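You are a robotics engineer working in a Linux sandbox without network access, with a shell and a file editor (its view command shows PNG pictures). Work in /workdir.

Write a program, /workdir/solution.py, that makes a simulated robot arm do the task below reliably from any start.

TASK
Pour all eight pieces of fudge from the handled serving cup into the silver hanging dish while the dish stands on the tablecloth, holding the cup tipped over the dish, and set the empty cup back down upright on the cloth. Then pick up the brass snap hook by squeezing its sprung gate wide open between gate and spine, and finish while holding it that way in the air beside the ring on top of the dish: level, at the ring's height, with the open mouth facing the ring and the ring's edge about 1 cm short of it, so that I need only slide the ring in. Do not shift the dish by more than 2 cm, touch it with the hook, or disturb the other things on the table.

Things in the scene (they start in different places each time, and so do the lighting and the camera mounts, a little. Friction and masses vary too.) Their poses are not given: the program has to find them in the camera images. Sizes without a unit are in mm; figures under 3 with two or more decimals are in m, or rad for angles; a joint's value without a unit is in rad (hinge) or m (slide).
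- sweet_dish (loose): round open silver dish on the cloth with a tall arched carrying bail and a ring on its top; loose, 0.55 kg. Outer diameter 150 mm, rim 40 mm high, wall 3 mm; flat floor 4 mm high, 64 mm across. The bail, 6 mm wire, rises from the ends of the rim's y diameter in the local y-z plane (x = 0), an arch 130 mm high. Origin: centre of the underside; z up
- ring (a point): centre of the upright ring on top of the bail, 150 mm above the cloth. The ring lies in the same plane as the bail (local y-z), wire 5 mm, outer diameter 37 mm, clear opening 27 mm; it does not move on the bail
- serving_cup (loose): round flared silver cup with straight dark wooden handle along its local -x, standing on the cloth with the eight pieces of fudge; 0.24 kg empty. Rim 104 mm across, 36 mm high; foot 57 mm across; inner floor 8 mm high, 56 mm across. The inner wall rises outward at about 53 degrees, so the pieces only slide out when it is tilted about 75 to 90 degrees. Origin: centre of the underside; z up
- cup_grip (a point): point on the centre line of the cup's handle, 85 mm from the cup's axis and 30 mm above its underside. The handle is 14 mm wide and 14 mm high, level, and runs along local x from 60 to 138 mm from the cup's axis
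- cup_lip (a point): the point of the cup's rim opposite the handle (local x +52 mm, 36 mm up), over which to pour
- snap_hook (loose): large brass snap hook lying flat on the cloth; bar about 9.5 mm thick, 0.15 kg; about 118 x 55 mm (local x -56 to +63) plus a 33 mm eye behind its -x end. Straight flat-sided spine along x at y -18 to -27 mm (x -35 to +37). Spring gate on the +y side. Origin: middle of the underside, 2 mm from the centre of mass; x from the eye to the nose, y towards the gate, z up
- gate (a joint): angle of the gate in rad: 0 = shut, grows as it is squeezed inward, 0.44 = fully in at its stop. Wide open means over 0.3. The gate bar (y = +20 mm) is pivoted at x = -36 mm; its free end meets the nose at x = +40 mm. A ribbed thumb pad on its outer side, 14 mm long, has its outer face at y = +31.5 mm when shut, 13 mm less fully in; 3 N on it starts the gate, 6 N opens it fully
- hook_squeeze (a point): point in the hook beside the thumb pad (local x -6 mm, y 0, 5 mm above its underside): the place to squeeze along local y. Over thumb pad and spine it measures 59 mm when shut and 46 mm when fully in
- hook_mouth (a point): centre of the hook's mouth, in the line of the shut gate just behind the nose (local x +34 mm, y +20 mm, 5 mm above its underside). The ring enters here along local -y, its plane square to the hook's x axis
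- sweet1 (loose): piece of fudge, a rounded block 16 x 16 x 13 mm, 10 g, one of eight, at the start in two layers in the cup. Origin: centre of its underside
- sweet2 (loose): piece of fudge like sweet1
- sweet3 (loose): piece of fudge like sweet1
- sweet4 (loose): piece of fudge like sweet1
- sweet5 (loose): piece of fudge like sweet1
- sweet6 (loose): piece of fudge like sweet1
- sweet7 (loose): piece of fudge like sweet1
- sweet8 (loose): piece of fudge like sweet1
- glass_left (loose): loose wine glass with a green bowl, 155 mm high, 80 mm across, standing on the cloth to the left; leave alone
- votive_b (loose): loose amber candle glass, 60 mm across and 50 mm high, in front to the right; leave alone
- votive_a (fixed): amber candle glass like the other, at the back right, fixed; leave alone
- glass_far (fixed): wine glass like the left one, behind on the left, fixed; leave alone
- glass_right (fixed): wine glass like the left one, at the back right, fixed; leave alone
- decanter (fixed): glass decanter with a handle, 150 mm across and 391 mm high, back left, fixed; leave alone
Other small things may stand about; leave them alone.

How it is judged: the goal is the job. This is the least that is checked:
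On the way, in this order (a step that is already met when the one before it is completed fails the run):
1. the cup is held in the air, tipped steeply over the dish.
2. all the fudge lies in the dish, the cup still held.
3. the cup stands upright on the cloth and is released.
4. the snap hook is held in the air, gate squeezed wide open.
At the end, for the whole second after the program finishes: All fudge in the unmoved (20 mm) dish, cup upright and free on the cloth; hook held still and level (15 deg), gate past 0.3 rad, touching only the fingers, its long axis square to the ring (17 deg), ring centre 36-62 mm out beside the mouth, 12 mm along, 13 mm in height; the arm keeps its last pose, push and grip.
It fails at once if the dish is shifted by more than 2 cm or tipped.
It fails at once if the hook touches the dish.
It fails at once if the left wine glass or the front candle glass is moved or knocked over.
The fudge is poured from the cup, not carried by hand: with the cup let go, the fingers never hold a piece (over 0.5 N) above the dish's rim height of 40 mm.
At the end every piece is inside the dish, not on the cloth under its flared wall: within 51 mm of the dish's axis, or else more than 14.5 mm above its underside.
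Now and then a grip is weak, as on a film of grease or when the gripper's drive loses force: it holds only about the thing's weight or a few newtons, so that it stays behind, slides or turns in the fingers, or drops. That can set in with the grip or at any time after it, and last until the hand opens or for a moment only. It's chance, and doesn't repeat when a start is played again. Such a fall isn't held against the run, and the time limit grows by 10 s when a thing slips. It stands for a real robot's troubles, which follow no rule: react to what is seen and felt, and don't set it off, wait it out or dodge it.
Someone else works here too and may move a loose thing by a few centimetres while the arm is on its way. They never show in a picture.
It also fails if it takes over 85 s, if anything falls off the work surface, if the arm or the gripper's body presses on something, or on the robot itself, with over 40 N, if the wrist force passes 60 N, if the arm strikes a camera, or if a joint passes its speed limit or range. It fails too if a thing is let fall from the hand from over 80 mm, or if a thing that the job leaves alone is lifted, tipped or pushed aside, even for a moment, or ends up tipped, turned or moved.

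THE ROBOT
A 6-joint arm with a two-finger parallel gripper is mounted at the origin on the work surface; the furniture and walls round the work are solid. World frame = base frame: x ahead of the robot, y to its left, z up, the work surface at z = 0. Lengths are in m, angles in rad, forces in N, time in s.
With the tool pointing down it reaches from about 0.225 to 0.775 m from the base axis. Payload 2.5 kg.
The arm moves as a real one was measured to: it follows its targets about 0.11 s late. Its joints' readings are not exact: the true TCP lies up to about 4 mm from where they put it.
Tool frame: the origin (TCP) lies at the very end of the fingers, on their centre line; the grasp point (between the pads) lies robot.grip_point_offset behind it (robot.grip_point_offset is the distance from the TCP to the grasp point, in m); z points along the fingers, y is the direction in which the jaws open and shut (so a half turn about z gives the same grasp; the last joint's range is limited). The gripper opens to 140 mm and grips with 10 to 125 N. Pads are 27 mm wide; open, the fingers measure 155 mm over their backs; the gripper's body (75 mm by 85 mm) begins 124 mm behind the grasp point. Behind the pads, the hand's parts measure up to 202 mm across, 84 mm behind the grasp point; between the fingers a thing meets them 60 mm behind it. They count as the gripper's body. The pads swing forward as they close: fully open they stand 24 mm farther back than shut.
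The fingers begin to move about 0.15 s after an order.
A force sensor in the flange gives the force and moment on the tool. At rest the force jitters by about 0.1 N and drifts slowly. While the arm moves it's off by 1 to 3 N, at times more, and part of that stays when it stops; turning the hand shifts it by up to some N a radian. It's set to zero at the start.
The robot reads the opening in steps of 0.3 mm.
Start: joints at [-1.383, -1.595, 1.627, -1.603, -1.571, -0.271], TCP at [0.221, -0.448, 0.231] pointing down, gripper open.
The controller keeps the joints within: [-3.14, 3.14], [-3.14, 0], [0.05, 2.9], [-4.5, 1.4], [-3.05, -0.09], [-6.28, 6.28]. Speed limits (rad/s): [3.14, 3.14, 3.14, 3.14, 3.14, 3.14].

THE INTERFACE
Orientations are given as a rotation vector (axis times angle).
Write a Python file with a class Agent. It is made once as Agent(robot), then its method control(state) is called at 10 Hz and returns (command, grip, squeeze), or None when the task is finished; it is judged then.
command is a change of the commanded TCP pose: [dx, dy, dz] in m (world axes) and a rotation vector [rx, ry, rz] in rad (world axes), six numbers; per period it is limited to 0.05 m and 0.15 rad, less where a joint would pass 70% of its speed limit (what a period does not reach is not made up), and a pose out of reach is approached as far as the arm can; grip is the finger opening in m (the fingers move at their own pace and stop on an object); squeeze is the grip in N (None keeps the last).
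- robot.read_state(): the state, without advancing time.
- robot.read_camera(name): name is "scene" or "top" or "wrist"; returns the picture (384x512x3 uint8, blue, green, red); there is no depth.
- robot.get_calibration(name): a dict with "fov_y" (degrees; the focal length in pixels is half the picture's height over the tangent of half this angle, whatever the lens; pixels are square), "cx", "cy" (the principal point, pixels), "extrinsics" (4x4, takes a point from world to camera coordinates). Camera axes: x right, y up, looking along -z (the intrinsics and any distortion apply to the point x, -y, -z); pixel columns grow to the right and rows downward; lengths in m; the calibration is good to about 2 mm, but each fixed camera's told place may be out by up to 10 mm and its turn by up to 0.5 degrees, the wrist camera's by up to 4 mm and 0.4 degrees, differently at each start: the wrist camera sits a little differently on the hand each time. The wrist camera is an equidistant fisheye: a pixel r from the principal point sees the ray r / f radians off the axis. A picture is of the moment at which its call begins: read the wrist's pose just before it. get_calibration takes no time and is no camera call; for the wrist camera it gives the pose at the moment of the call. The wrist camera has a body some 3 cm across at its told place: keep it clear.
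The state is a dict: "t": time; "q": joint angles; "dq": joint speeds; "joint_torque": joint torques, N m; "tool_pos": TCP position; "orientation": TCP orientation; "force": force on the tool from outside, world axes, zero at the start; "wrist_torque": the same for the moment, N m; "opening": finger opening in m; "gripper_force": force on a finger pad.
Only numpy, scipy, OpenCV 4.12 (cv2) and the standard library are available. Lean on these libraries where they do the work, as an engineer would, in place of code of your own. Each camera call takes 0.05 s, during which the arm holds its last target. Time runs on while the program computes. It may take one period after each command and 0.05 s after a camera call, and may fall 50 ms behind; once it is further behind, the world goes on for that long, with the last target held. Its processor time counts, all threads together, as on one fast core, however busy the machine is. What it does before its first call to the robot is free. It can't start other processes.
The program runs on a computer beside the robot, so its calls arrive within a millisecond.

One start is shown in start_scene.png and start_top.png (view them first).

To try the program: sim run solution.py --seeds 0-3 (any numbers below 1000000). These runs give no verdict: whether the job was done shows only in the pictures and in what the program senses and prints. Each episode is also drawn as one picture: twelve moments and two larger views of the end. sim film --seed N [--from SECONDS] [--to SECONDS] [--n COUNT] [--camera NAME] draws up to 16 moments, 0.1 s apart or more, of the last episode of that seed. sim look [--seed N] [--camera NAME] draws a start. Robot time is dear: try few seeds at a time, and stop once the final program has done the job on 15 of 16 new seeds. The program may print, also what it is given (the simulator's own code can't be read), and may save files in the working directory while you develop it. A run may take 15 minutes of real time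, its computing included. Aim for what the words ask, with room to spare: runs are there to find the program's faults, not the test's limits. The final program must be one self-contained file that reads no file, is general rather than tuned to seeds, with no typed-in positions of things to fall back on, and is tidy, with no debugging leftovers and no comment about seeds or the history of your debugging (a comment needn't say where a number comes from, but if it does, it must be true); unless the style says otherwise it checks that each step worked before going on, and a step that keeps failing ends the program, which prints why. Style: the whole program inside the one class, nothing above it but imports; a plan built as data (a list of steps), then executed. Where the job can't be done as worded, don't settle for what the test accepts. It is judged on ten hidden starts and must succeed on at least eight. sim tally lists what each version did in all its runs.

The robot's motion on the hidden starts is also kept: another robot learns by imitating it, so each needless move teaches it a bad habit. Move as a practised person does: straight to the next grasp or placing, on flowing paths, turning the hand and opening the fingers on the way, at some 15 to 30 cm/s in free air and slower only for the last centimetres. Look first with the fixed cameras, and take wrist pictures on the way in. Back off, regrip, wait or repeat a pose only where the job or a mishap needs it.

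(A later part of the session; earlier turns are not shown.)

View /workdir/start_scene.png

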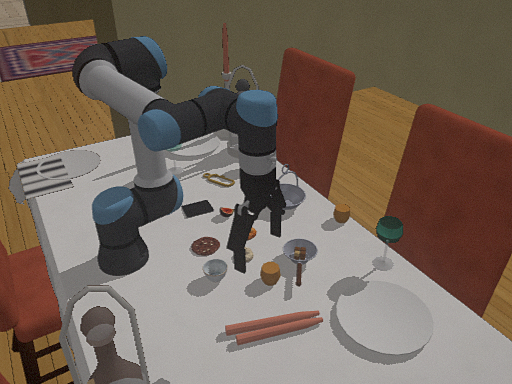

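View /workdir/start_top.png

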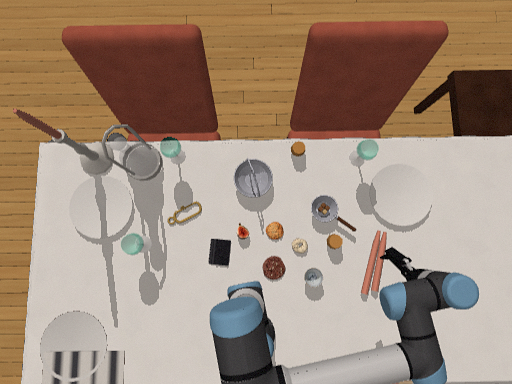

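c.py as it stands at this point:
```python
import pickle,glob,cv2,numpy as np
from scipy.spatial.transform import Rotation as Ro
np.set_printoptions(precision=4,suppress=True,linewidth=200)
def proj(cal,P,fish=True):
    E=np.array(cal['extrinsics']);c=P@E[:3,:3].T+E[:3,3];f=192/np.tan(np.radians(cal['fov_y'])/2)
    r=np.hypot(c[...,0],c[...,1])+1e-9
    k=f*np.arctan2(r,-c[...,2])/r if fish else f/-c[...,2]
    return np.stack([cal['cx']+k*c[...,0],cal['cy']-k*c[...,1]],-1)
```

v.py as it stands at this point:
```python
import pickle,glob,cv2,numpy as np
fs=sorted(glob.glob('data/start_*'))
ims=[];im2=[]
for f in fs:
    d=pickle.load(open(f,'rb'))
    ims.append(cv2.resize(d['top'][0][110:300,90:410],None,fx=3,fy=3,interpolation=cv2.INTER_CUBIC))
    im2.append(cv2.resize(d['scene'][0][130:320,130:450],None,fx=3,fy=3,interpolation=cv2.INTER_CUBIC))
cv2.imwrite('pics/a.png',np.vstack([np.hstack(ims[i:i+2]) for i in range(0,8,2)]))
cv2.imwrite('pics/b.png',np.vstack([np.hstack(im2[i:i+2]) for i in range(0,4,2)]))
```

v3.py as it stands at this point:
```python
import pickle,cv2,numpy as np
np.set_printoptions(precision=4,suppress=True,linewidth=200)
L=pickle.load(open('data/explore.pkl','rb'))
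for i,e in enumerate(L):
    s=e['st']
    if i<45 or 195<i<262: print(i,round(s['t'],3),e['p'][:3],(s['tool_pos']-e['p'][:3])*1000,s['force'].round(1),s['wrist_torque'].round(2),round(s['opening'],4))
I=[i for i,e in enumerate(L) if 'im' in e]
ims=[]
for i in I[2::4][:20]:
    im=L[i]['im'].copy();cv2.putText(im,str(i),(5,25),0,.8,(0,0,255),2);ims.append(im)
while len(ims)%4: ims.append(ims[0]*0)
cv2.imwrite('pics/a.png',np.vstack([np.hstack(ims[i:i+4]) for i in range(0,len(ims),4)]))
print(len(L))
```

```bash
cd /workdir; cat > solution.py <<'E'
import itertools

import cv2
import numpy as np
from scipy.interpolate import BSpline
from scipy.spatial.transform import Rotation


class Agent:
    """Pours the fudge into the dish, then offers the opened snap hook to the dish's ring.

    Poses are 4x4 matrices, or vectors (x, y, z, yaw, roll, pitch). The "hand" frame is the tool
    frame turned so that its z points up the fingers; the wrist camera is on its +x side.
    """

    class Mishap(Exception):
        """A step did not work."""

    TICK = 0.1
    MAX_TRIES = 4
    ACCEL = 0.6                   # m/s^2
    TURN_LENGTH = 0.22            # metres of path that a radian of turning counts for
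    FAST, STEADY, SLOW = 0.26, 0.16, 0.05

    CUP_GRIP = np.array([-0.085, 0.0, 0.030])
    CUP_LIP = np.array([0.052, 0.0, 0.036])
    CUP_LEAN = np.radians(-43)    # leaning back at the grasp keeps the hand above the ring in the pour
    CUP_OPENING, CUP_SQUEEZE = 0.036, 90.0
    POUR_TILT = np.radians(97)

    HOOK_GRIP = np.array([-0.007, 0.002, 0.005])
    HOOK_OPENING, HOOK_SQUEEZE = 0.078, 40.0
    HOOK_WIDE_OPEN = 0.049        # finger opening below which the gate is wide open
    TIP_CLEARANCE = 0.0015        # fingertips over the cloth when shut on the hook
    RING = np.array([0.0, 0.0, 0.150])
    RING_BY_HOOK = np.array([0.034, 0.052, 0.005])   # ring's edge 1 cm outside the mouth

    MAP_STEP = 0.004              # cell size of the plan views that things are searched in
    MAP_YAWS = np.radians(np.arange(0, 360, 10))

    def __init__(self, robot):
        cv2.setNumThreads(1)
        self.robot = robot
        self.models = self.build_models()
        self.things = {}          # world poses
        self.seen_at = {}         # when the wrist camera last saw each thing
        self.in_hand = None       # pose of the held thing in the hand frame
        self.state = self.hand = self.start_yaw = None
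        self.grip, self.squeeze = 0.14, self.CUP_SQUEEZE
        self.white, self.mount_error = np.ones(3, np.float32), np.zeros(3)
        self.ticks = 0
        # name, action, remedy if it fails, step to go on from after the remedy
        self.plan = [
            ("survey", self.survey, None, "survey"),
            ("grasp cup", self.grasp_cup, self.back_off, "grasp cup"),
            ("pour", self.pour, self.rescue_cup, "grasp cup"),
            ("set cup down", self.set_cup_down, self.rescue_cup, "check cup"),
            ("check cup", self.check_cup, None, "check cup"),
            ("grasp hook", self.grasp_hook, self.back_off, "grasp hook"),
            ("offer hook", self.offer_hook, self.rescue_hook, "grasp hook"),
        ]
        self.run = self.execute()

    # ------------------------------------------------------------------ execution

    def control(self, state):
        self.state = state
        self.ticks += 1
        if self.hand is None:
            self.hand = self.measured_hand()
            self.start_yaw = self.vector(self.hand)[3]
        target = next(self.run, None)
        if target is None:
            return None
        turn = Rotation.from_matrix(target[:3, :3] @ self.hand[:3, :3].T).as_rotvec()
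        command = np.r_[target[:3, 3] - self.hand[:3, 3], turn]
        self.hand = target
        return command, self.grip, self.squeeze

    def execute(self):
        """Works through the plan, yielding one hand target per period."""
        names = [step[0] for step in self.plan]
        failures = dict.fromkeys(names, 0)
        index = 0
        while index < len(self.plan):
            name, action, remedy, resume = self.plan[index]
            try:
                yield from action()
                index += 1
            except self.Mishap as mishap:
                failures[name] += 1
                print(f"{self.state['t']:.1f} s, {name}: {mishap}")
                if failures[name] >= self.MAX_TRIES:
                    print(f"Giving up: '{name}' keeps failing.")
                    return
                try:
                    yield from remedy() if remedy else self.hold(1)
                except self.Mishap as mishap:
                    print(f"Giving up: {mishap}")
                    return
                index = names.index(resume)
        print(f"Done after {self.state['t']:.1f} s.")

    def require(self, condition, complaint):
        if not condition:
            raise self.Mishap(complaint)

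    # ------------------------------------------------------------------ steps

    def survey(self):
        """Finds the three things from above and corrects the wrist camera's mount."""
        self.calibrate_wrist()
        view = self.look("top", set_white=True)
        for name in ("cup", "dish", "hook"):
            self.require(self.find(view, name), f"the {name} is not in the top picture")
        yield from ()

    def grasp_cup(self):
        grasp = self.at(self.CUP_GRIP, pitch=self.CUP_LEAN) @ self.at((0, 0, -self.robot.grip_point_offset))

        def route():
            goal = self.vector(self.things["cup"] @ grasp, self.start_yaw + np.pi / 2)
            return [(self.raised(goal, 0.09), self.FAST), (self.raised(goal, 0.03), self.STEADY),
                    (goal, self.SLOW)]

        self.grip, self.squeeze = self.CUP_OPENING, self.CUP_SQUEEZE
        yield from self.glide(route, watch=lambda: self.track("cup", "dish"))
        self.require(self.recently_seen("cup"), "the wrist camera lost the cup")
        yield from self.close_fingers()
        self.require(0.010 < self.state["opening"] < 0.018, "the fingers missed the handle")
        self.cup_home = self.measured_hand()
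        self.in_hand = self.centred(np.linalg.inv(self.cup_home) @ self.things["cup"], self.CUP_GRIP)
        self.things["cup"] = self.cup_home @ self.in_hand

    def pour(self):
        lip = self.in_hand @ self.at(self.CUP_LIP)
        start = self.vector(self.hand @ lip)

        def route():
            return [(self.raised(start, 0.045), self.STEADY),
                    (self.lip_pose(0.100, 0.094, np.radians(5)), self.FAST),
                    (self.lip_pose(0.038, 0.082, np.radians(28)), self.STEADY),
                    (self.lip_pose(0.032, 0.058, np.radians(58)), 0.12),
                    (self.lip_pose(0.032, 0.055, self.POUR_TILT), 0.08)]

        yield from self.glide(route, frame=lip, watch=self.watch_cup)
        for extra in np.radians([0, 8, 14]):
            if extra:
                further = self.lip_pose(0.032 + 0.1 * extra, 0.058, self.POUR_TILT + extra)
                yield from self.glide(lambda: [(further, self.STEADY)], frame=lip)
            for _ in range(3):
                yield from self.hold(2)
                if self.fudge_in_cup(self.watch_cup()) < 0.3:
                    return
        raise self.Mishap("fudge stays in the cup")

    def set_cup_down(self):
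        lip = self.in_hand @ self.at(self.CUP_LIP)
        home = self.vector(self.things["cup"] @ self.at(self.CUP_LIP), self.yaw_of_hand())
        route = [(self.lip_pose(0.042, 0.066, np.radians(60)), self.FAST),
                 (self.lip_pose(0.060, 0.088, np.radians(25)), self.FAST),
                 (self.lip_pose(0.110, 0.096, 0.0), self.FAST),
                 (self.raised(home, 0.045), self.STEADY), (self.raised(home, 0.004), self.SLOW)]
        yield from self.glide(lambda: route, frame=lip, watch=self.watch_cup)
        yield from self.touch_down(0.001, 0.012, 1.5)
        yield from self.open_fingers(self.CUP_OPENING)

    def check_cup(self):
        self.require(self.find(self.look("wrist"), "cup", self.things["cup"]), "the cup is not upright on the cloth")
        yield from ()

    def grasp_hook(self):
        start = self.vector(self.hand, self.start_yaw + np.pi / 2)
        drop = self.HOOK_GRIP[2] + self.pad_setback(self.HOOK_OPENING) - 0.006

        def route():
            goal = self.vector(self.things["hook"] @ self.at(self.HOOK_GRIP - (0, 0, drop)), self.start_yaw)
            descent = [(self.raised(goal, 0.11), self.FAST), (self.raised(goal, 0.04), self.STEADY), (goal, 0.03)]
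            if np.linalg.norm(goal[:2] - start[:2]) < 0.25:
                return descent
            over = [start + share * (goal - start) for share in (0.22, 0.72)]
            for point in over:
                point[2] = self.RING[2] + 0.08
            return [(self.raised(start, 0.07), self.FAST)] + [(point, self.FAST) for point in over] + descent

        def watch():
            if self.hand[2, 3] > 0.08:
                self.grip = self.HOOK_OPENING
            self.track("hook", "dish")

        self.squeeze = self.HOOK_SQUEEZE
        yield from self.glide(route, watch=watch)
        self.require(self.recently_seen("hook"), "the wrist camera lost the hook")
        contact = yield from self.touch_down(0.0008, 0.014, 2.5)
        self.require(contact is not None, "the fingers did not find the cloth")
        self.cloth_z = contact + self.pad_setback(self.HOOK_OPENING)
        shut = self.hand.copy()
        shut[2, 3] = self.cloth_z - self.pad_setback(self.HOOK_WIDE_OPEN) + self.TIP_CLEARANCE
        self.grip = 0.0
        yield shut
        yield from self.close_fingers()
        self.require(0.042 < self.state["opening"] < self.HOOK_WIDE_OPEN, "the gate is not squeezed open")
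        self.things["hook"][2, 3] = self.cloth_z
        self.in_hand = np.linalg.inv(self.measured_hand()) @ self.things["hook"]
        self.in_hand[1, 3] = 0.027 - self.state["opening"] / 2

    def offer_hook(self):
        start = self.vector(self.hand)

        def hand_for(gap):
            ring = self.facing(self.things["dish"], start[3]) @ self.at(self.RING + (0, 0, self.cloth_z))
            hook = ring @ self.at(-self.RING_BY_HOOK - (0, gap, 0))
            return self.vector(hook @ np.linalg.inv(self.in_hand), start[3])

        def route():
            return [(self.raised(start, 0.13), self.FAST), (self.raised(hand_for(0.05), 0.01), self.FAST),
                    (hand_for(0.025), self.STEADY), (hand_for(0.0), self.SLOW)]

        yield from self.glide(route, watch=self.watch_hook)
        for _ in range(3):
            yield from self.hold(2)
            self.watch_hook()
            goal = hand_for(0.0)
            if self.span(goal - self.vector(self.measured_hand(), goal[3])) < 0.003:
                return
            yield from self.glide(lambda: [(goal, self.SLOW)])
        raise self.Mishap("the hook does not settle beside the ring")

    # ------------------------------------------------------------------ remedies

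    def back_off(self):
        yield from self.open_fingers(max(self.grip, self.state["opening"] + 0.025))
        goal = self.raised(self.vector(self.hand), 0.06)
        yield from self.glide(lambda: [(goal, self.STEADY)])

    def rescue_cup(self):
        yield from self.hold(15)
        raise self.Mishap("todo")

    def rescue_hook(self):
        yield from self.hold(15)
        raise self.Mishap("todo")

    # ------------------------------------------------------------------ pouring and watching

    def lip_pose(self, short, height, tilt):
        """The cup's lip `short` of the bail's plane, with the cup heading through the bail."""
        dish = self.vector(self.facing(self.things["dish"], self.yaw_of_hand()), self.yaw_of_hand())
        across_arm = self.wrap(2 * (np.arctan2(dish[1], dish[0]) + np.pi / 2 - dish[3])) / 2
        heading = dish[3] + np.clip(across_arm, -0.12, 0.12)
        return np.array([dish[0] - short * np.cos(heading), dish[1] - short * np.sin(heading), height,
                         heading, 0.0, tilt])

    def track(self, *names):
        view = self.look("wrist")
        for name in names:
            if self.find(view, name, self.things[name]):
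                self.seen_at[name] = self.state["t"]

    def recently_seen(self, name):
        return self.state["t"] - self.seen_at.get(name, -np.inf) < 1.0

    def watch_cup(self):
        """Checks that the cup still sits in the fingers as it was taken."""
        self.require(self.state["opening"] > 0.008, "the cup has left the fingers")
        view = self.look("wrist")
        self.find(view, "dish", self.things["dish"])
        held = view["hand"] @ self.in_hand
        pose, score = self.fit(view, "bowl", held, (0.004, 0, 0.004, 0, 0, 0.2), self.CUP_GRIP)
        return view

    def watch_hook(self):
        """Checks the grip on the hook and measures how the hook sits in the fingers."""
        self.require(0.042 < self.state["opening"] < self.HOOK_WIDE_OPEN, "the gate is no longer squeezed open")
        view = self.look("wrist")
        self.find(view, "dish", self.things["dish"])
        pose, score = self.fit(view, "open hook", view["hand"] @ self.in_hand, (0.006, 0.003, 0, 0.05, 0, 0), self.HOOK_GRIP)
        self.require(score > 0.3, "the hook has slipped")
        self.in_hand = np.linalg.inv(view["hand"]) @ pose

    def fudge_in_cup(self, view):
        """How much fudge shows inside the held cup's rim, in faces of one piece."""
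        cup = view["hand"] @ self.in_hand
        rim = self.project(view, self.moved(cup, self.circle(0.048, 0.036, 24)))
        inside = cv2.fillPoly(np.zeros(view["warm"].shape, np.uint8), [rim.round().astype(np.int32)], 1)
        return (view["warm"][inside > 0] > 0.5).mean() * np.pi * 0.048 ** 2 / 0.016 ** 2

    # ------------------------------------------------------------------ motion

    def hold(self, ticks):
        for _ in range(ticks):
            yield self.hand

    def glide(self, route, frame=np.eye(4), watch=None):
        """Moves `frame` (given in the hand) along a spline steered by route() -> [(vector, speed)].

        The route is asked for anew each period, so it follows what watch() sees on the way.
        """
        to_hand = np.linalg.inv(frame)
        start = self.vector(self.hand @ frame, route()[0][0][3])
        knots = np.linspace(0, 1, 240)
        here, progress, speed, offset = start, 0.0, 0.0, np.zeros(6)
        for tick in itertools.count():
            if watch and tick % 3 == 2:
                watch()
            legs = route()
            points = np.array([np.r_[start, legs[0][1]]] + [np.r_[point, cap] for point, cap in legs])
            degree = min(2, len(legs))
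            spline = BSpline(np.r_[[0] * degree, np.linspace(0, 1, len(points) - degree + 1), [1] * degree],
                             points, degree)
            path = spline(knots)
            length = np.r_[0, np.cumsum(self.span(np.diff(path[:, :6], axis=0)) + 1e-9)]
            done = np.interp(progress, knots, length)
            offset = here - spline(progress)[:6]
            left, astray = length[-1] - done, self.span(offset)
            if left < 1e-5 and astray < 0.001:
                return
            ahead = length >= done - 1e-9
            brake = np.sqrt(path[ahead, 6] ** 2 + self.ACCEL * (length[ahead] - done + 1e-9)).min()
            speed = min(speed + self.ACCEL * self.TICK, brake, np.sqrt(self.ACCEL * max(left, 0)))
            step = np.clip(left - 2.5 * max(astray - 0.002, 0), 0, speed * self.TICK)
            progress = np.interp(done + step, length, knots)
            mend = min(0.5 * astray + 0.001, 0.012)
            here = spline(progress)[:6] + offset * max(0.0, 1 - mend / (astray + 1e-9))
            yield self.matrix(here) @ to_hand

    def touch_down(self, step, depth, force):
        """Sinks until the table pushes back; returns the hand's height at the touch."""
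        yield self.hand
        free = self.state["force"][2]
        for _ in range(round(depth / step)):
            yield self.at((0, 0, -step)) @ self.hand
            if self.state["force"][2] - free > force:
                return self.state["tool_pos"][2]
        return None

    def close_fingers(self):
        self.grip = 0.0
        yield from self.hold(3)
        for _ in range(15):
            before = self.state["opening"]
            yield self.hand
            if abs(self.state["opening"] - before) < 0.0005:
                return

    def open_fingers(self, opening):
        self.grip = opening
        for _ in range(10):
            yield self.hand
            if self.state["opening"] > opening - 0.008:
                return

    @staticmethod
    def pad_setback(opening):
        """How far the fingertips stand behind the TCP: they swing on 100 mm links."""
        return 0.1 * (np.cos(0.049) - np.sqrt(1 - (opening / 0.2 - 0.049) ** 2))

    # ------------------------------------------------------------------ poses

    def measured_hand(self, state=None):
        state = state or self.state
        pose = self.at(state["tool_pos"])
        pose[:3, :3] = Rotation.from_rotvec(state["orientation"]).as_matrix() * (1, -1, -1)
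        return pose

    def yaw_of_hand(self):
        return self.vector(self.hand)[3]

    @staticmethod
    def matrix(vectors):
        vectors = np.asarray(vectors, float)
        pose = np.zeros(vectors.shape[:-1] + (4, 4))
        pose[..., :3, :3] = Rotation.from_euler("ZXY", vectors[..., 3:]).as_matrix()
        pose[..., :3, 3], pose[..., 3, 3] = vectors[..., :3], 1
        return pose

    def vector(self, pose, near_yaw=0.0):
        yaw, roll, pitch = Rotation.from_matrix(pose[:3, :3]).as_euler("ZXY")
        return np.r_[pose[:3, 3], near_yaw + self.wrap(yaw - near_yaw), roll, pitch]

    def at(self, position, yaw=0.0, pitch=0.0):
        return self.matrix(np.r_[position, yaw, 0.0, pitch])

    def facing(self, pose, yaw):
        """The pose or its half turn about z, whichever heads nearer to `yaw`."""
        return pose if np.cos(self.vector(pose)[3] - yaw) > 0 else pose @ self.at((0, 0, 0), yaw=np.pi)

    def centred(self, in_hand, point):
        """The in-hand pose once the jaws have squared the thing up about `point`."""
        pose = self.vector(in_hand @ self.at(point))
        pose[[1, 3, 4]] = 0
        return self.matrix(pose) @ self.at(-point)

    def span(self, change):
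        return np.hypot(np.linalg.norm(change[..., :3], axis=-1),
                        self.TURN_LENGTH * np.linalg.norm(change[..., 3:], axis=-1))

    @staticmethod
    def raised(vector, height):
        return vector + (0, 0, height, 0, 0, 0)

    @staticmethod
    def wrap(angle):
        return (angle + np.pi) % (2 * np.pi) - np.pi

    @staticmethod
    def moved(pose, points):
        return points @ np.swapaxes(pose[..., :3, :3], -1, -2) + pose[..., None, :3, 3]

    # ------------------------------------------------------------------ shapes

    @staticmethod
    def circle(radius, height, count):
        angle = np.linspace(0, 2 * np.pi, count + 1)
        return np.c_[radius * np.cos(angle), radius * np.sin(angle), np.full(count + 1, height)]

    def build_models(self):
        """Each thing as wires (centre line, radius, kind): "warm" wires are brass or wood,
        "grey" ones show as edges in brightness; a radius of 0 is a single edge."""
        def flat(millimetres, height):
            return np.c_[np.array(millimetres) / 1000, np.full(len(millimetres), height)]

        body = [(flat([(40, 21), (50, 18.5), (56, 11), (58.5, 0), (56, -12), (49, -20), (37, -22.5), (-35, -22.5),
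                       (-44, -19), (-49.5, -11), (-51.5, 0), (-49.5, 11), (-44, 18), (-36, 20)], 0.005), 0.0046, "warm"),
                (self.circle(0.012, 0.005, 10) - (0.068, 0, 0), 0.0037, "warm")]
        gate = [(flat([(-32, 20), (-15, 20)], 0.005), 0.0036, "warm"), (flat([(2, 20), (38, 20)], 0.005), 0.0036, "warm"),
                (flat([(-7, 23), (-7, 31.5)], 0.005), 0.0065, "warm")]
        handle = [(flat([(-62, 0), (-140, 0)], 0.030), 0.007, "warm"), (flat([(-101, -5), (-101, 5)], 0.030), 0.041, "ends")]
        bowl = [(self.circle(0.0525, 0.036, 36), 0.0, "grey")]
        arch = np.linspace(0, np.pi, 21)
        bail = np.c_[0 * arch, 0.074 * np.sign(np.cos(arch)) * np.abs(np.cos(arch)) ** 0.85, 0.040 + 0.090 * np.sin(arch) ** 0.95]
        dish = [(self.circle(0.075, 0.040, 48), 0.0, "grey"), (self.circle(0.032, 0.004, 16), 0.0, "grey"),
                (bail, 0.003, "grey"), (self.circle(0.016, 0.0, 10)[:, [2, 0, 1]] + self.RING, 0.0025, "grey")]
        return {"cup": self.model(handle + bowl, 0.030), "bowl": self.model(bowl), "dish": self.model(dish, 0.040),
                "hook": self.model(body + gate, 0.005), "open hook": self.model(body)}

    def model(self, wires, plane=None):
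        """Samples the wires' outlines, and draws plan-view templates of those near the height `plane`."""
        rows = []
        for line, radius, kind in wires:
            for a, b in zip(line[:-1], line[1:]):
                length = np.linalg.norm(b - a)
                count = max(1, round(length / (0.0025 if kind == "ends" else 0.007 if kind == "warm" else 0.01)))
                for share, side in itertools.product((np.arange(count) + 0.5) / count, (1, -1) if radius else (1,)):
                    rows.append(np.r_[a + share * (b - a), side * (b - a) / length, radius, kind != "grey"])
        rows = np.array(rows)
        model = dict(centre=rows[:, :3], along=rows[:, 3:6], radius=rows[:, 6:7], warm=rows[:, 7] > 0, plane=plane)
        if plane is None:
            return model
        wires = [wire for wire in wires if wire[2] != "ends" and np.abs(wire[0][:, 2] - plane).max() < 0.01]
        half = round(np.linalg.norm(rows[:, :2], axis=1).max() / self.MAP_STEP) + 4
        model["round"] = len(wires) == 1
        model["templates"] = []
        for yaw in self.MAP_YAWS[:1] if model["round"] else self.MAP_YAWS:
            layers = {}
            for line, radius, kind in wires:
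                layer = layers.setdefault(kind, np.zeros((8 * half + 4,) * 2, np.float32))
                cells = self.moved(self.at((0, 0, 0), yaw), line)[:, :2] / self.MAP_STEP * 4 + 4 * half + 1.5
                cv2.polylines(layer, [cells.round().astype(np.int32)], False, 1.0, max(6, round(8 * radius / self.MAP_STEP)))
            model["templates"].append({kind: cv2.resize(layer, None, fx=0.25, fy=0.25, interpolation=cv2.INTER_AREA)
                                       for kind, layer in layers.items()})
        model["half"] = half
        return model

    # ------------------------------------------------------------------ vision

    def look(self, camera, set_white=False):
        """Takes a picture and makes of it a map of warm colour and one of log brightness."""
        hand = self.measured_hand(self.robot.read_state())
        calibration = self.robot.get_calibration(camera)
        picture = self.robot.read_camera(camera)
        view = dict(hand=hand, fisheye=camera == "wrist", extrinsics=np.array(calibration["extrinsics"], float),
                    focal=picture.shape[0] / 2 / np.tan(np.radians(calibration["fov_y"]) / 2),
                    centre=np.array([calibration["cx"], calibration["cy"]]))
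        if view["fisheye"]:
            view["extrinsics"][:3, 3] += self.mount_error
        picture = cv2.GaussianBlur(picture.astype(np.float32), (0, 0), 0.8 if view["fisheye"] else 0.5)
        if set_white:
            cloth = self.sample(picture, self.project(view, self.grid(np.array([0.4, 0.0]), 0.25, 0.0)))
            self.white = np.median(cloth.reshape(-1, 3), axis=0)
        blue, green, red = (layer / level for layer, level in zip(cv2.split(picture), self.white))
        total = blue + green + red
        view["warm"] = np.clip(((red - blue) / (total + 0.2) - 0.05) / 0.12, 0, 1)
        view["bright"] = np.log(total + 0.1)
        view["free"] = cv2.erode((red > 0.12).astype(np.float32), np.ones((5, 5), np.uint8))
        return view

    def calibrate_wrist(self):
        """Shifts the wrist camera's told place until the open fingertips show where they are."""
        self.mount_error = np.zeros(3)
        self.white = np.full(3, 190, np.float32)
        view = self.look("wrist")
        opening = self.state["opening"]
        tips = self.moved(view["hand"], np.array([(0.0135, side * opening / 2, self.pad_setback(opening)) for side in (1, -1)]))
        shifts = np.stack(np.meshgrid(*[np.arange(-11, 11.1, 0.25)] * 2), -1).reshape(-1, 1, 2)
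        seen = []
        for tip, inward in zip(self.project(view, tips), (1, -1)):
            end = tip + np.c_[-inward * np.arange(1, 7), np.zeros(6)]
            pad = tip + np.arange(2, 26, 2)[:, None] * (0.085 * inward, 1)
            contrast = sum((self.sample(view["bright"], edge + shifts + out)
                            - self.sample(view["bright"], edge + shifts - out)).mean(axis=1)
                           for edge, out in ((end, np.array([0, -1.0])), (pad, np.array([inward, 0.0]))))
            seen.append(tip + shifts[contrast.argmax(), 0])
        offset = (np.array(seen) - view["centre"]) * (1, -1) / view["focal"]
        angle = np.linalg.norm(offset, axis=1, keepdims=True)
        rays = np.c_[offset * np.tan(angle) / angle, -np.ones(2)]
        depth = opening / (rays[1, 0] - rays[0, 0])
        error = (rays * depth - self.moved(view["extrinsics"], tips)).mean(axis=0)
        self.mount_error = np.clip(error, -0.006, 0.006)

    def project(self, view, points):
        extrinsics = view["extrinsics"].astype(np.float32)
        local = points.reshape(-1, 3).astype(np.float32) @ extrinsics[:3, :3].T + extrinsics[:3, 3]
        x, y, depth = local[:, 0], -local[:, 1], -local[:, 2]
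        radius = np.sqrt(x * x + y * y + 1e-12)
        scale = np.float32(view["focal"]) * (np.arctan2(radius, depth) / radius if view["fisheye"] else 1 / depth)
        return (np.stack([x * scale, y * scale], -1) + view["centre"].astype(np.float32)).reshape(points.shape[:-1] + (2,))

    @staticmethod
    def sample(image, pixels):
        return cv2.remap(image, pixels.astype(np.float32), None, cv2.INTER_LINEAR, borderMode=cv2.BORDER_CONSTANT)

    def grid(self, centre, reach, height):
        """World points of a square plan view: columns along x, rows along y."""
        cells = round(reach / self.MAP_STEP)
        x, y = np.meshgrid(*(middle + self.MAP_STEP * np.arange(-cells, cells + 1) for middle in centre))
        return np.stack([x, y, np.full_like(x, height)], -1)

    def find(self, view, name, near=None):
        """Looks for a thing standing on the cloth, near a pose or anywhere in reach, and notes its pose."""
        model = self.models[name]
        half = model["half"]
        if near is None:
            points = self.grid(np.array([0.4, 0.0]), 0.65, model["plane"])[:, 70:-35]
        else:
            points = self.grid(near[:2, 3], 0.06 + half * self.MAP_STEP, model["plane"])
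            middle = self.project(view, points[len(points) // 2, len(points) // 2])
            if not (30 < middle[0] < 480 and 25 < middle[1] < 300):
                return False
        pixels = self.project(view, points)
        bright = self.sample(view["bright"], pixels)
        edges = np.hypot(cv2.Sobel(bright, cv2.CV_32F, 1, 0), cv2.Sobel(bright, cv2.CV_32F, 0, 1))
        maps = {"warm": self.sample(view["warm"], pixels), "grey": np.tanh(edges) * self.sample(view["free"], pixels)}
        turns = [index for index in range(len(model["templates"])) if near is None or model["round"]
                 or np.cos(self.MAP_YAWS[index] - self.vector(near)[3]) > 0.8]
        matches = np.array([sum(cv2.matchTemplate(maps[kind], template, cv2.TM_CCOEFF) / template.sum()
                                for kind, template in model["templates"][index].items()) for index in turns])
        centres = points[half:-half, half:-half, :2]
        matches[:, np.linalg.norm(centres, axis=-1) > 0.75] = -1
        fits = []
        for _ in range(4 if near is None else 2 if model["round"] else 1):
            turn, row, column = np.unravel_index(matches.argmax(), matches.shape)
            matches[:, max(row - 1, 0):row + 2, max(column - 1, 0):column + 2] = -1
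            yaw, yaw_span = self.MAP_YAWS[turns[turn]], 0.1
            if model["round"]:
                yaw, yaw_span = (0.0, np.pi / 2) if near is None else (self.vector(near)[3], 0.4)
            guess = self.at(np.r_[centres[row, column], 0.0], yaw)
            fits.append(self.fit(view, name, guess, (0.004, 0.004, 0, yaw_span, 0, 0)))
        pose, score = max(fits, key=lambda found: found[1])
        if score < 0.4:
            return False
        self.things[name] = pose
        return True

    def fit(self, view, name, guess, spans, pivot=np.zeros(3)):
        """Moves a model within `spans` of a guess until its outline lies on the picture's edges.

        Returns the pose and the share of the outline that the picture bears out.
        """
        model = self.models[name]
        base = guess @ self.at(pivot)
        centre = model["centre"] - pivot
        sight = centre - np.linalg.inv(view["extrinsics"] @ base)[:3, 3]
        pixel = np.linalg.norm(sight, axis=1, keepdims=True) / view["focal"]
        outward = np.cross(model["along"], sight)
        outward /= np.linalg.norm(outward, axis=1, keepdims=True)
        warm = model["warm"]

        def scores(changes, margin):
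            inner = centre + outward * np.where(model["radius"] > 0, np.maximum(model["radius"] - margin, 0), -margin)
            outer = centre + outward * (model["radius"] + margin)
            poses = (base @ self.matrix(changes)).astype(np.float32)
            inner, outer = (self.project(view, self.moved(poses, probes.astype(np.float32))) for probes in (inner, outer))
            total = np.zeros(len(changes))
            if warm.any():
                total += (self.sample(view["warm"], inner[:, warm]) - self.sample(view["warm"], outer[:, warm])).sum(axis=1)
            if not warm.all():
                inner, outer = inner[:, ~warm], outer[:, ~warm]
                step = np.abs(self.sample(view["bright"], inner) - self.sample(view["bright"], outer))
                total += (step / (step + 0.12) * self.sample(view["free"], outer) * self.sample(view["free"], inner)).sum(axis=1)
            return total / len(warm)

        spans = np.array(spans, float)
        counts = np.ceil(spans / (0.002, 0.002, 0.002, 0.06, 0.06, 0.03) - 1e-6).astype(int)
        steps = spans / np.maximum(counts, 1)
        changes = np.array(list(itertools.product(*(np.arange(-count, count + 1) for count in counts)))) * steps
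        best = changes[scores(changes, np.maximum(1.2 * pixel, 0.002)).argmax()]
        around = np.array(list(itertools.product(*((0, -1, 1) if span else (0,) for span in spans)))) * steps
        for size in (0.5, 0.5, 0.25, 0.25, 0.12, 0.12):
            result = scores(best + size * around, 1.2 * pixel)
            best = best + size * around[result.argmax()]
        return base @ self.matrix(best) @ self.at(-pivot), result.max()
E
cat > off.py <<'E'
from c import *
import time,importlib,solution
class Fake:
    grip_point_offset=.0188
    def set(s,st,**k): s.st=st;s.d=k
    def read_state(s): return s.st
    def get_calibration(s,n): return s.d[n][1]
    def read_camera(s,n): return s.d[n][0]
class A(solution.Agent):
    def fit(s,v,n,*a,**k):
        r=super().fit(v,n,*a,**k); s.fits.append((n,r)); return r
def draw(a,v,im,n,T,k=1,o=(0,0)):
    for u in a.project(v,a.moved(T,a.models[n]['centre'])): cv2.circle(im,(int((u[0]-o[0]+.5)*k),int((u[1]-o[1]+.5)*k)),1 if k>1 else 0,(0,0,255),-1)
def start(f):
    d=pickle.load(open(f,'rb'));r=Fake();r.set(d['state'],top=d['top'],wrist=d['wrist']);a=A(r);a.state=d['state'];a.fits=[]
    t=time.process_time()
    try: list(a.survey())
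    except a.Mishap as e: print(e)
    print(f[-12:],round(time.process_time()-t,2),(a.mount_error*1000).round(1),{n:(a.vector(T)[[0,1,3]]*[1,1,57.3]).round(3).tolist() for n,T in a.things.items()},[round(float(x[1][1]),2) for x in a.fits])
    return a,r,d
if __name__=='__main__':
    ims=[]
    for f in sorted(glob.glob('data/start_*')):
        a,r,d=start(f);v=a.look('top');im=cv2.resize(d['top'][0][130:250,150:380],None,fx=4,fy=4,interpolation=2)
        for n,T in a.things.items(): draw(a,v,im,n,T,4,(150,130))
        ims.append(im)
    cv2.imwrite('pics/a.png',np.vstack([np.hstack(ims[i:i+2]) for i in range(0,8,2)]))
    a,r,d=start('data/start_79121659.pkl')
    for i,e in enumerate(pickle.load(open('data/explore.pkl','rb'))):
        if 'im' not in e: continue
        r.set(e['st2'],wrist=(e['im'],e['cal']));t=time.process_time();v=a.look('wrist');s=f'{i} {time.process_time()-t:.3f}'
        for n in a.things:
            a.fits=[];t=time.process_time();ok=a.find(v,n,a.things[n])
            if a.fits:
                T,sc=max((x[1] for x in a.fits),key=lambda x:x[1]);s+=f' | {n} {sc:.2f} {(a.vector(T)[[0,1,3]]*[1000,1000,57.3]).round(1)} {time.process_time()-t:.3f}'
        print(s)
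E
OMP_NUM_THREADS=1 OPENBLAS_NUM_THREADS=1 python3 off.py
```

View /workdir/pics/a.png

```text
71369033.pkl 0.37 [-0.8 -1.   5.2] {'cup': [0.23, -0.489, 170.356], 'dish': [0.243, -0.507, -50.004], 'hook': [0.517, 0.236, -68.573]} [0.59, 0.39, 0.57, 0.44, 0.61, 0.61, 0.66, 0.6, 0.27, 0.81, 0.24, 0.27]
the hook is not in the top picture
71941351.pkl 0.38 [-2.8 -0.7  3.2] {'cup': [0.491, -0.222, 87.142], 'dish': [0.582, 0.048, 77.506]} [0.81, 0.5, 0.56, 0.39, 0.69, 0.69, 0.68, 0.67, 0.26, 0.26, 0.25, 0.25]
the hook is not in the top picture
76660217.pkl 0.29 [-4.9 -1.5  1.9] {'cup': [0.477, -0.243, 70.721], 'dish': [0.566, 0.067, -73.772]} [0.48, 0.76, 0.44, 0.37, 0.62, 0.62, 0.57, 0.59, 0.31, 0.28, 0.31, 0.27]
the hook is not in the top picture
79121659.pkl 0.3 [-2.  -0.6  4. ] {'cup': [0.47, -0.269, 57.139], 'dish': [0.546, -0.037, -87.073]} [0.83, 0.43, 0.42, 0.46, 0.73, 0.73, 0.73, 0.72, 0.29, 0.29, 0.28, 0.27]
the hook is not in the top picture
80230942.pkl 0.29 [-1.  -2.5  3. ] {'cup': [0.535, -0.221, 83.215], 'dish': [0.59, -0.031, 72.505]} [0.5, 0.84, 0.5, 0.49, 0.64, 0.59, 0.6, 0.64, 0.29, 0.28, 0.27, 0.25]
the hook is not in the top picture
81012111.pkl 0.3 [-0.9  3.1  1.9] {'cup': [0.219, -0.432, 160.728], 'dish': [0.593, 0.038, 88.34]} [0.51, 0.45, 0.4, 0.5, 0.68, 0.68, 0.68, 0.67, 0.28, 0.28, 0.26, 0.28]
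the hook is not in the top picture
81442897.pkl 0.3 [-1.2 -2.4  1.3] {'cup': [0.522, -0.234, 52.869], 'dish': [0.566, -0.025, 76.272]} [0.86, 0.37, 0.84, 0.43, 0.66, 0.52, 0.59, 0.66, 0.3, 0.3, 0.25, 0.26]
the hook is not in the top picture
84526065.pkl 0.3 [-2.   1.6 -1.2] {'cup': [0.503, -0.256, 58.572], 'dish': [0.593, 0.002, 70.005]} [0.81, 0.44, 0.44, 0.44, 0.66, 0.65, 0.64, 0.65, 0.28, 0.28, 0.28, 0.24]
the hook is not in the top picture
79121659.pkl 0.28 [-2.  -0.6  4. ] {'cup': [0.47, -0.269, 57.139], 'dish': [0.546, -0.037, -87.073]} [0.83, 0.43, 0.42, 0.46, 0.73, 0.73, 0.73, 0.72, 0.29, 0.29, 0.28, 0.27]
3 0.004 | cup 0.78 [ 467.  -255.8   58.2] 0.017
7 0.003 | cup 0.78 [ 466.2 -255.7   58.6] 0.017
11 0.003 | cup 0.78 [ 464.9 -257.    58.9] 0.016
15 0.003 | cup 0.80 [ 466.2 -256.6   58.6] 0.016
19 0.003 | cup 0.77 [ 465.5 -256.3   59.3] 0.016 | dish 0.73 [543.  -32.6 -87.1] 0.023
23 0.004 | cup 0.75 [ 466.1 -256.7   58.9] 0.019 | dish 0.49 [543.5 -33.3 -88.3] 0.022
27 0.003 | cup 0.66 [ 464.7 -256.2   59.7] 0.016 | dish 0.50 [543.3 -33.8 -89.5] 0.022
31 0.003 | cup 0.72 [ 467.3 -256.    58.6] 0.016 | dish 0.52 [542.8 -33.5 -88.7] 0.022
35 0.003 | cup 0.71 [ 467.  -255.5   58.9] 0.016 | dish 0.52 [543.4 -33.2 -88.7] 0.024
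39 0.003 | cup 0.70 [ 465.3 -256.9   59.3] 0.018 | dish 0.49 [543.6 -32.7 -86.6] 0.024
43 0.003 | cup 0.69 [ 468.5 -255.4   58.2] 0.016 | dish 0.45 [544.3 -31.9 -89.9] 0.022
47 0.003 | cup 0.69 [ 468.2 -254.9   58.6] 0.016
51 0.003 | cup 0.57 [ 467.  -254.9   58.9] 0.016 | dish 0.46 [543.8 -31.9 -90.3] 0.022
55 0.003 | cup 0.53 [ 468.7 -254.5   61.4] 0.016 | dish 0.51 [543.  -33.4 -88.7] 0.022
59 0.003 | cup 0.31 [ 468.  -254.7   58.6] 0.017 | dish 0.69 [544.2 -33.1 -89.5] 0.023
63 0.003 | cup 0.09 [ 529.  -210.7   42.9] 0.016 | dish 0.73 [544.  -33.1 -87.9] 0.022
67 0.003 | dish 0.72 [544.2 -32.1 -86.6] 0.022
71 0.003 | dish 0.73 [544.5 -32.6 -88.3] 0.022
75 0.003 | dish 0.72 [544.  -32.9 -87.4] 0.022
79 0.003 | dish 0.70 [544.2 -31.9 -89.1] 0.022
83 0.003 | cup 0.30 [ 466.8 -252.3   60. ] 0.017 | dish 0.66 [544.7 -33.1 -87.4] 0.023
87 0.003 | cup 0.17 [ 407.1 -252.7   24.3] 0.017 | dish 0.58 [542.4 -31.8 -87. ] 0.024
91 0.003 | cup 0.14 [ 413.  -268.    32.5] 0.017 | dish 0.49 [543.7 -31.8 -87. ] 0.023
95 0.003 | cup 0.17 [ 406.9 -249.4   25. ] 0.016 | dish 0.49 [543.7 -31.5 -87.4] 0.023
99 0.003 | cup 0.19 [ 402.5 -259.7   26.4] 0.016 | dish 0.53 [543.7 -31.5 -88.2] 0.022
103 0.003 | cup 0.69 [ 467.  -253.4   58.9] 0.016 | dish 0.54 [543.9 -31.3 -88.2] 0.023
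107 0.003 | cup 0.61 [ 465.1 -256.3   59.3] 0.016
111 0.003 | cup 0.61 [ 465.6 -259.4   57.9] 0.016
115 0.003 | cup 0.60 [ 464.7 -256.6   59.3] 0.017
119 0.003 | cup 0.70 [ 467.4 -253.5   58.6] 0.017 | dish 0.59 [544.6 -29.8 -87. ] 0.024
123 0.003 | cup 0.55 [ 467.5 -252.3   58.9] 0.016 | dish 0.52 [543.5 -31.6 -87.8] 0.023
127 0.003 | cup 0.19 [ 410.  -248.6   24.3] 0.017 | dish 0.47 [542.2 -31.4 -86.6] 0.022
131 0.003 | cup 0.23 [ 520.4 -190.5   56.4] 0.017 | dish 0.67 [543.9 -30.  -87.4] 0.022
135 0.003 | cup 0.19 [ 415.6 -241.9   26.8] 0.017 | dish 0.66 [544.4 -30.1 -86.6] 0.023
139 0.003 | cup 0.16 [ 522.2 -196.2   39.3] 0.017 | dish 0.64 [545.4 -30.5 -87.4] 0.023
143 0.003 | cup 0.71 [ 468.8 -252.    58.9] 0.017 | dish 0.62 [543.7 -30.4 -80.9] 0.023
147 0.003 | cup 0.72 [ 469.  -251.2   59.3] 0.018 | dish 0.65 [545.5 -29.3 -87. ] 0.023
151 0.003 | cup 0.71 [ 470.7 -251.8   58.6] 0.019 | dish 0.66 [545.5 -29.5 -87.4] 0.023
155 0.003 | dish 0.45 [546.1 -29.3 -87.4] 0.024
159 0.003
163 0.003
167 0.003
171 0.003
175 0.003
179 0.002
183 0.003
187 0.003
191 0.003
195 0.003
199 0.003
203 0.002
207 0.002
211 0.002
215 0.002
219 0.003
223 0.003
227 0.003
231 0.003
235 0.003
239 0.002
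243 0.003
247 0.003 | dish 0.67 [545.3 -29.6 -87. ] 0.022
251 0.003 | dish 0.66 [543.8 -29.7 -88.7] 0.022
255 0.003 | dish 0.66 [544.1 -33.2 -87.5] 0.023
259 0.003 | dish 0.59 [544.1 -33.2 -85.8] 0.023
263 0.003 | dish 0.60 [543.8 -33.2 -85.4] 0.023
267 0.003 | dish 0.59 [542.8 -33.3 -87.5] 0.022
271 0.003 | dish 0.59 [543.4 -32.7 -87. ] 0.022
```

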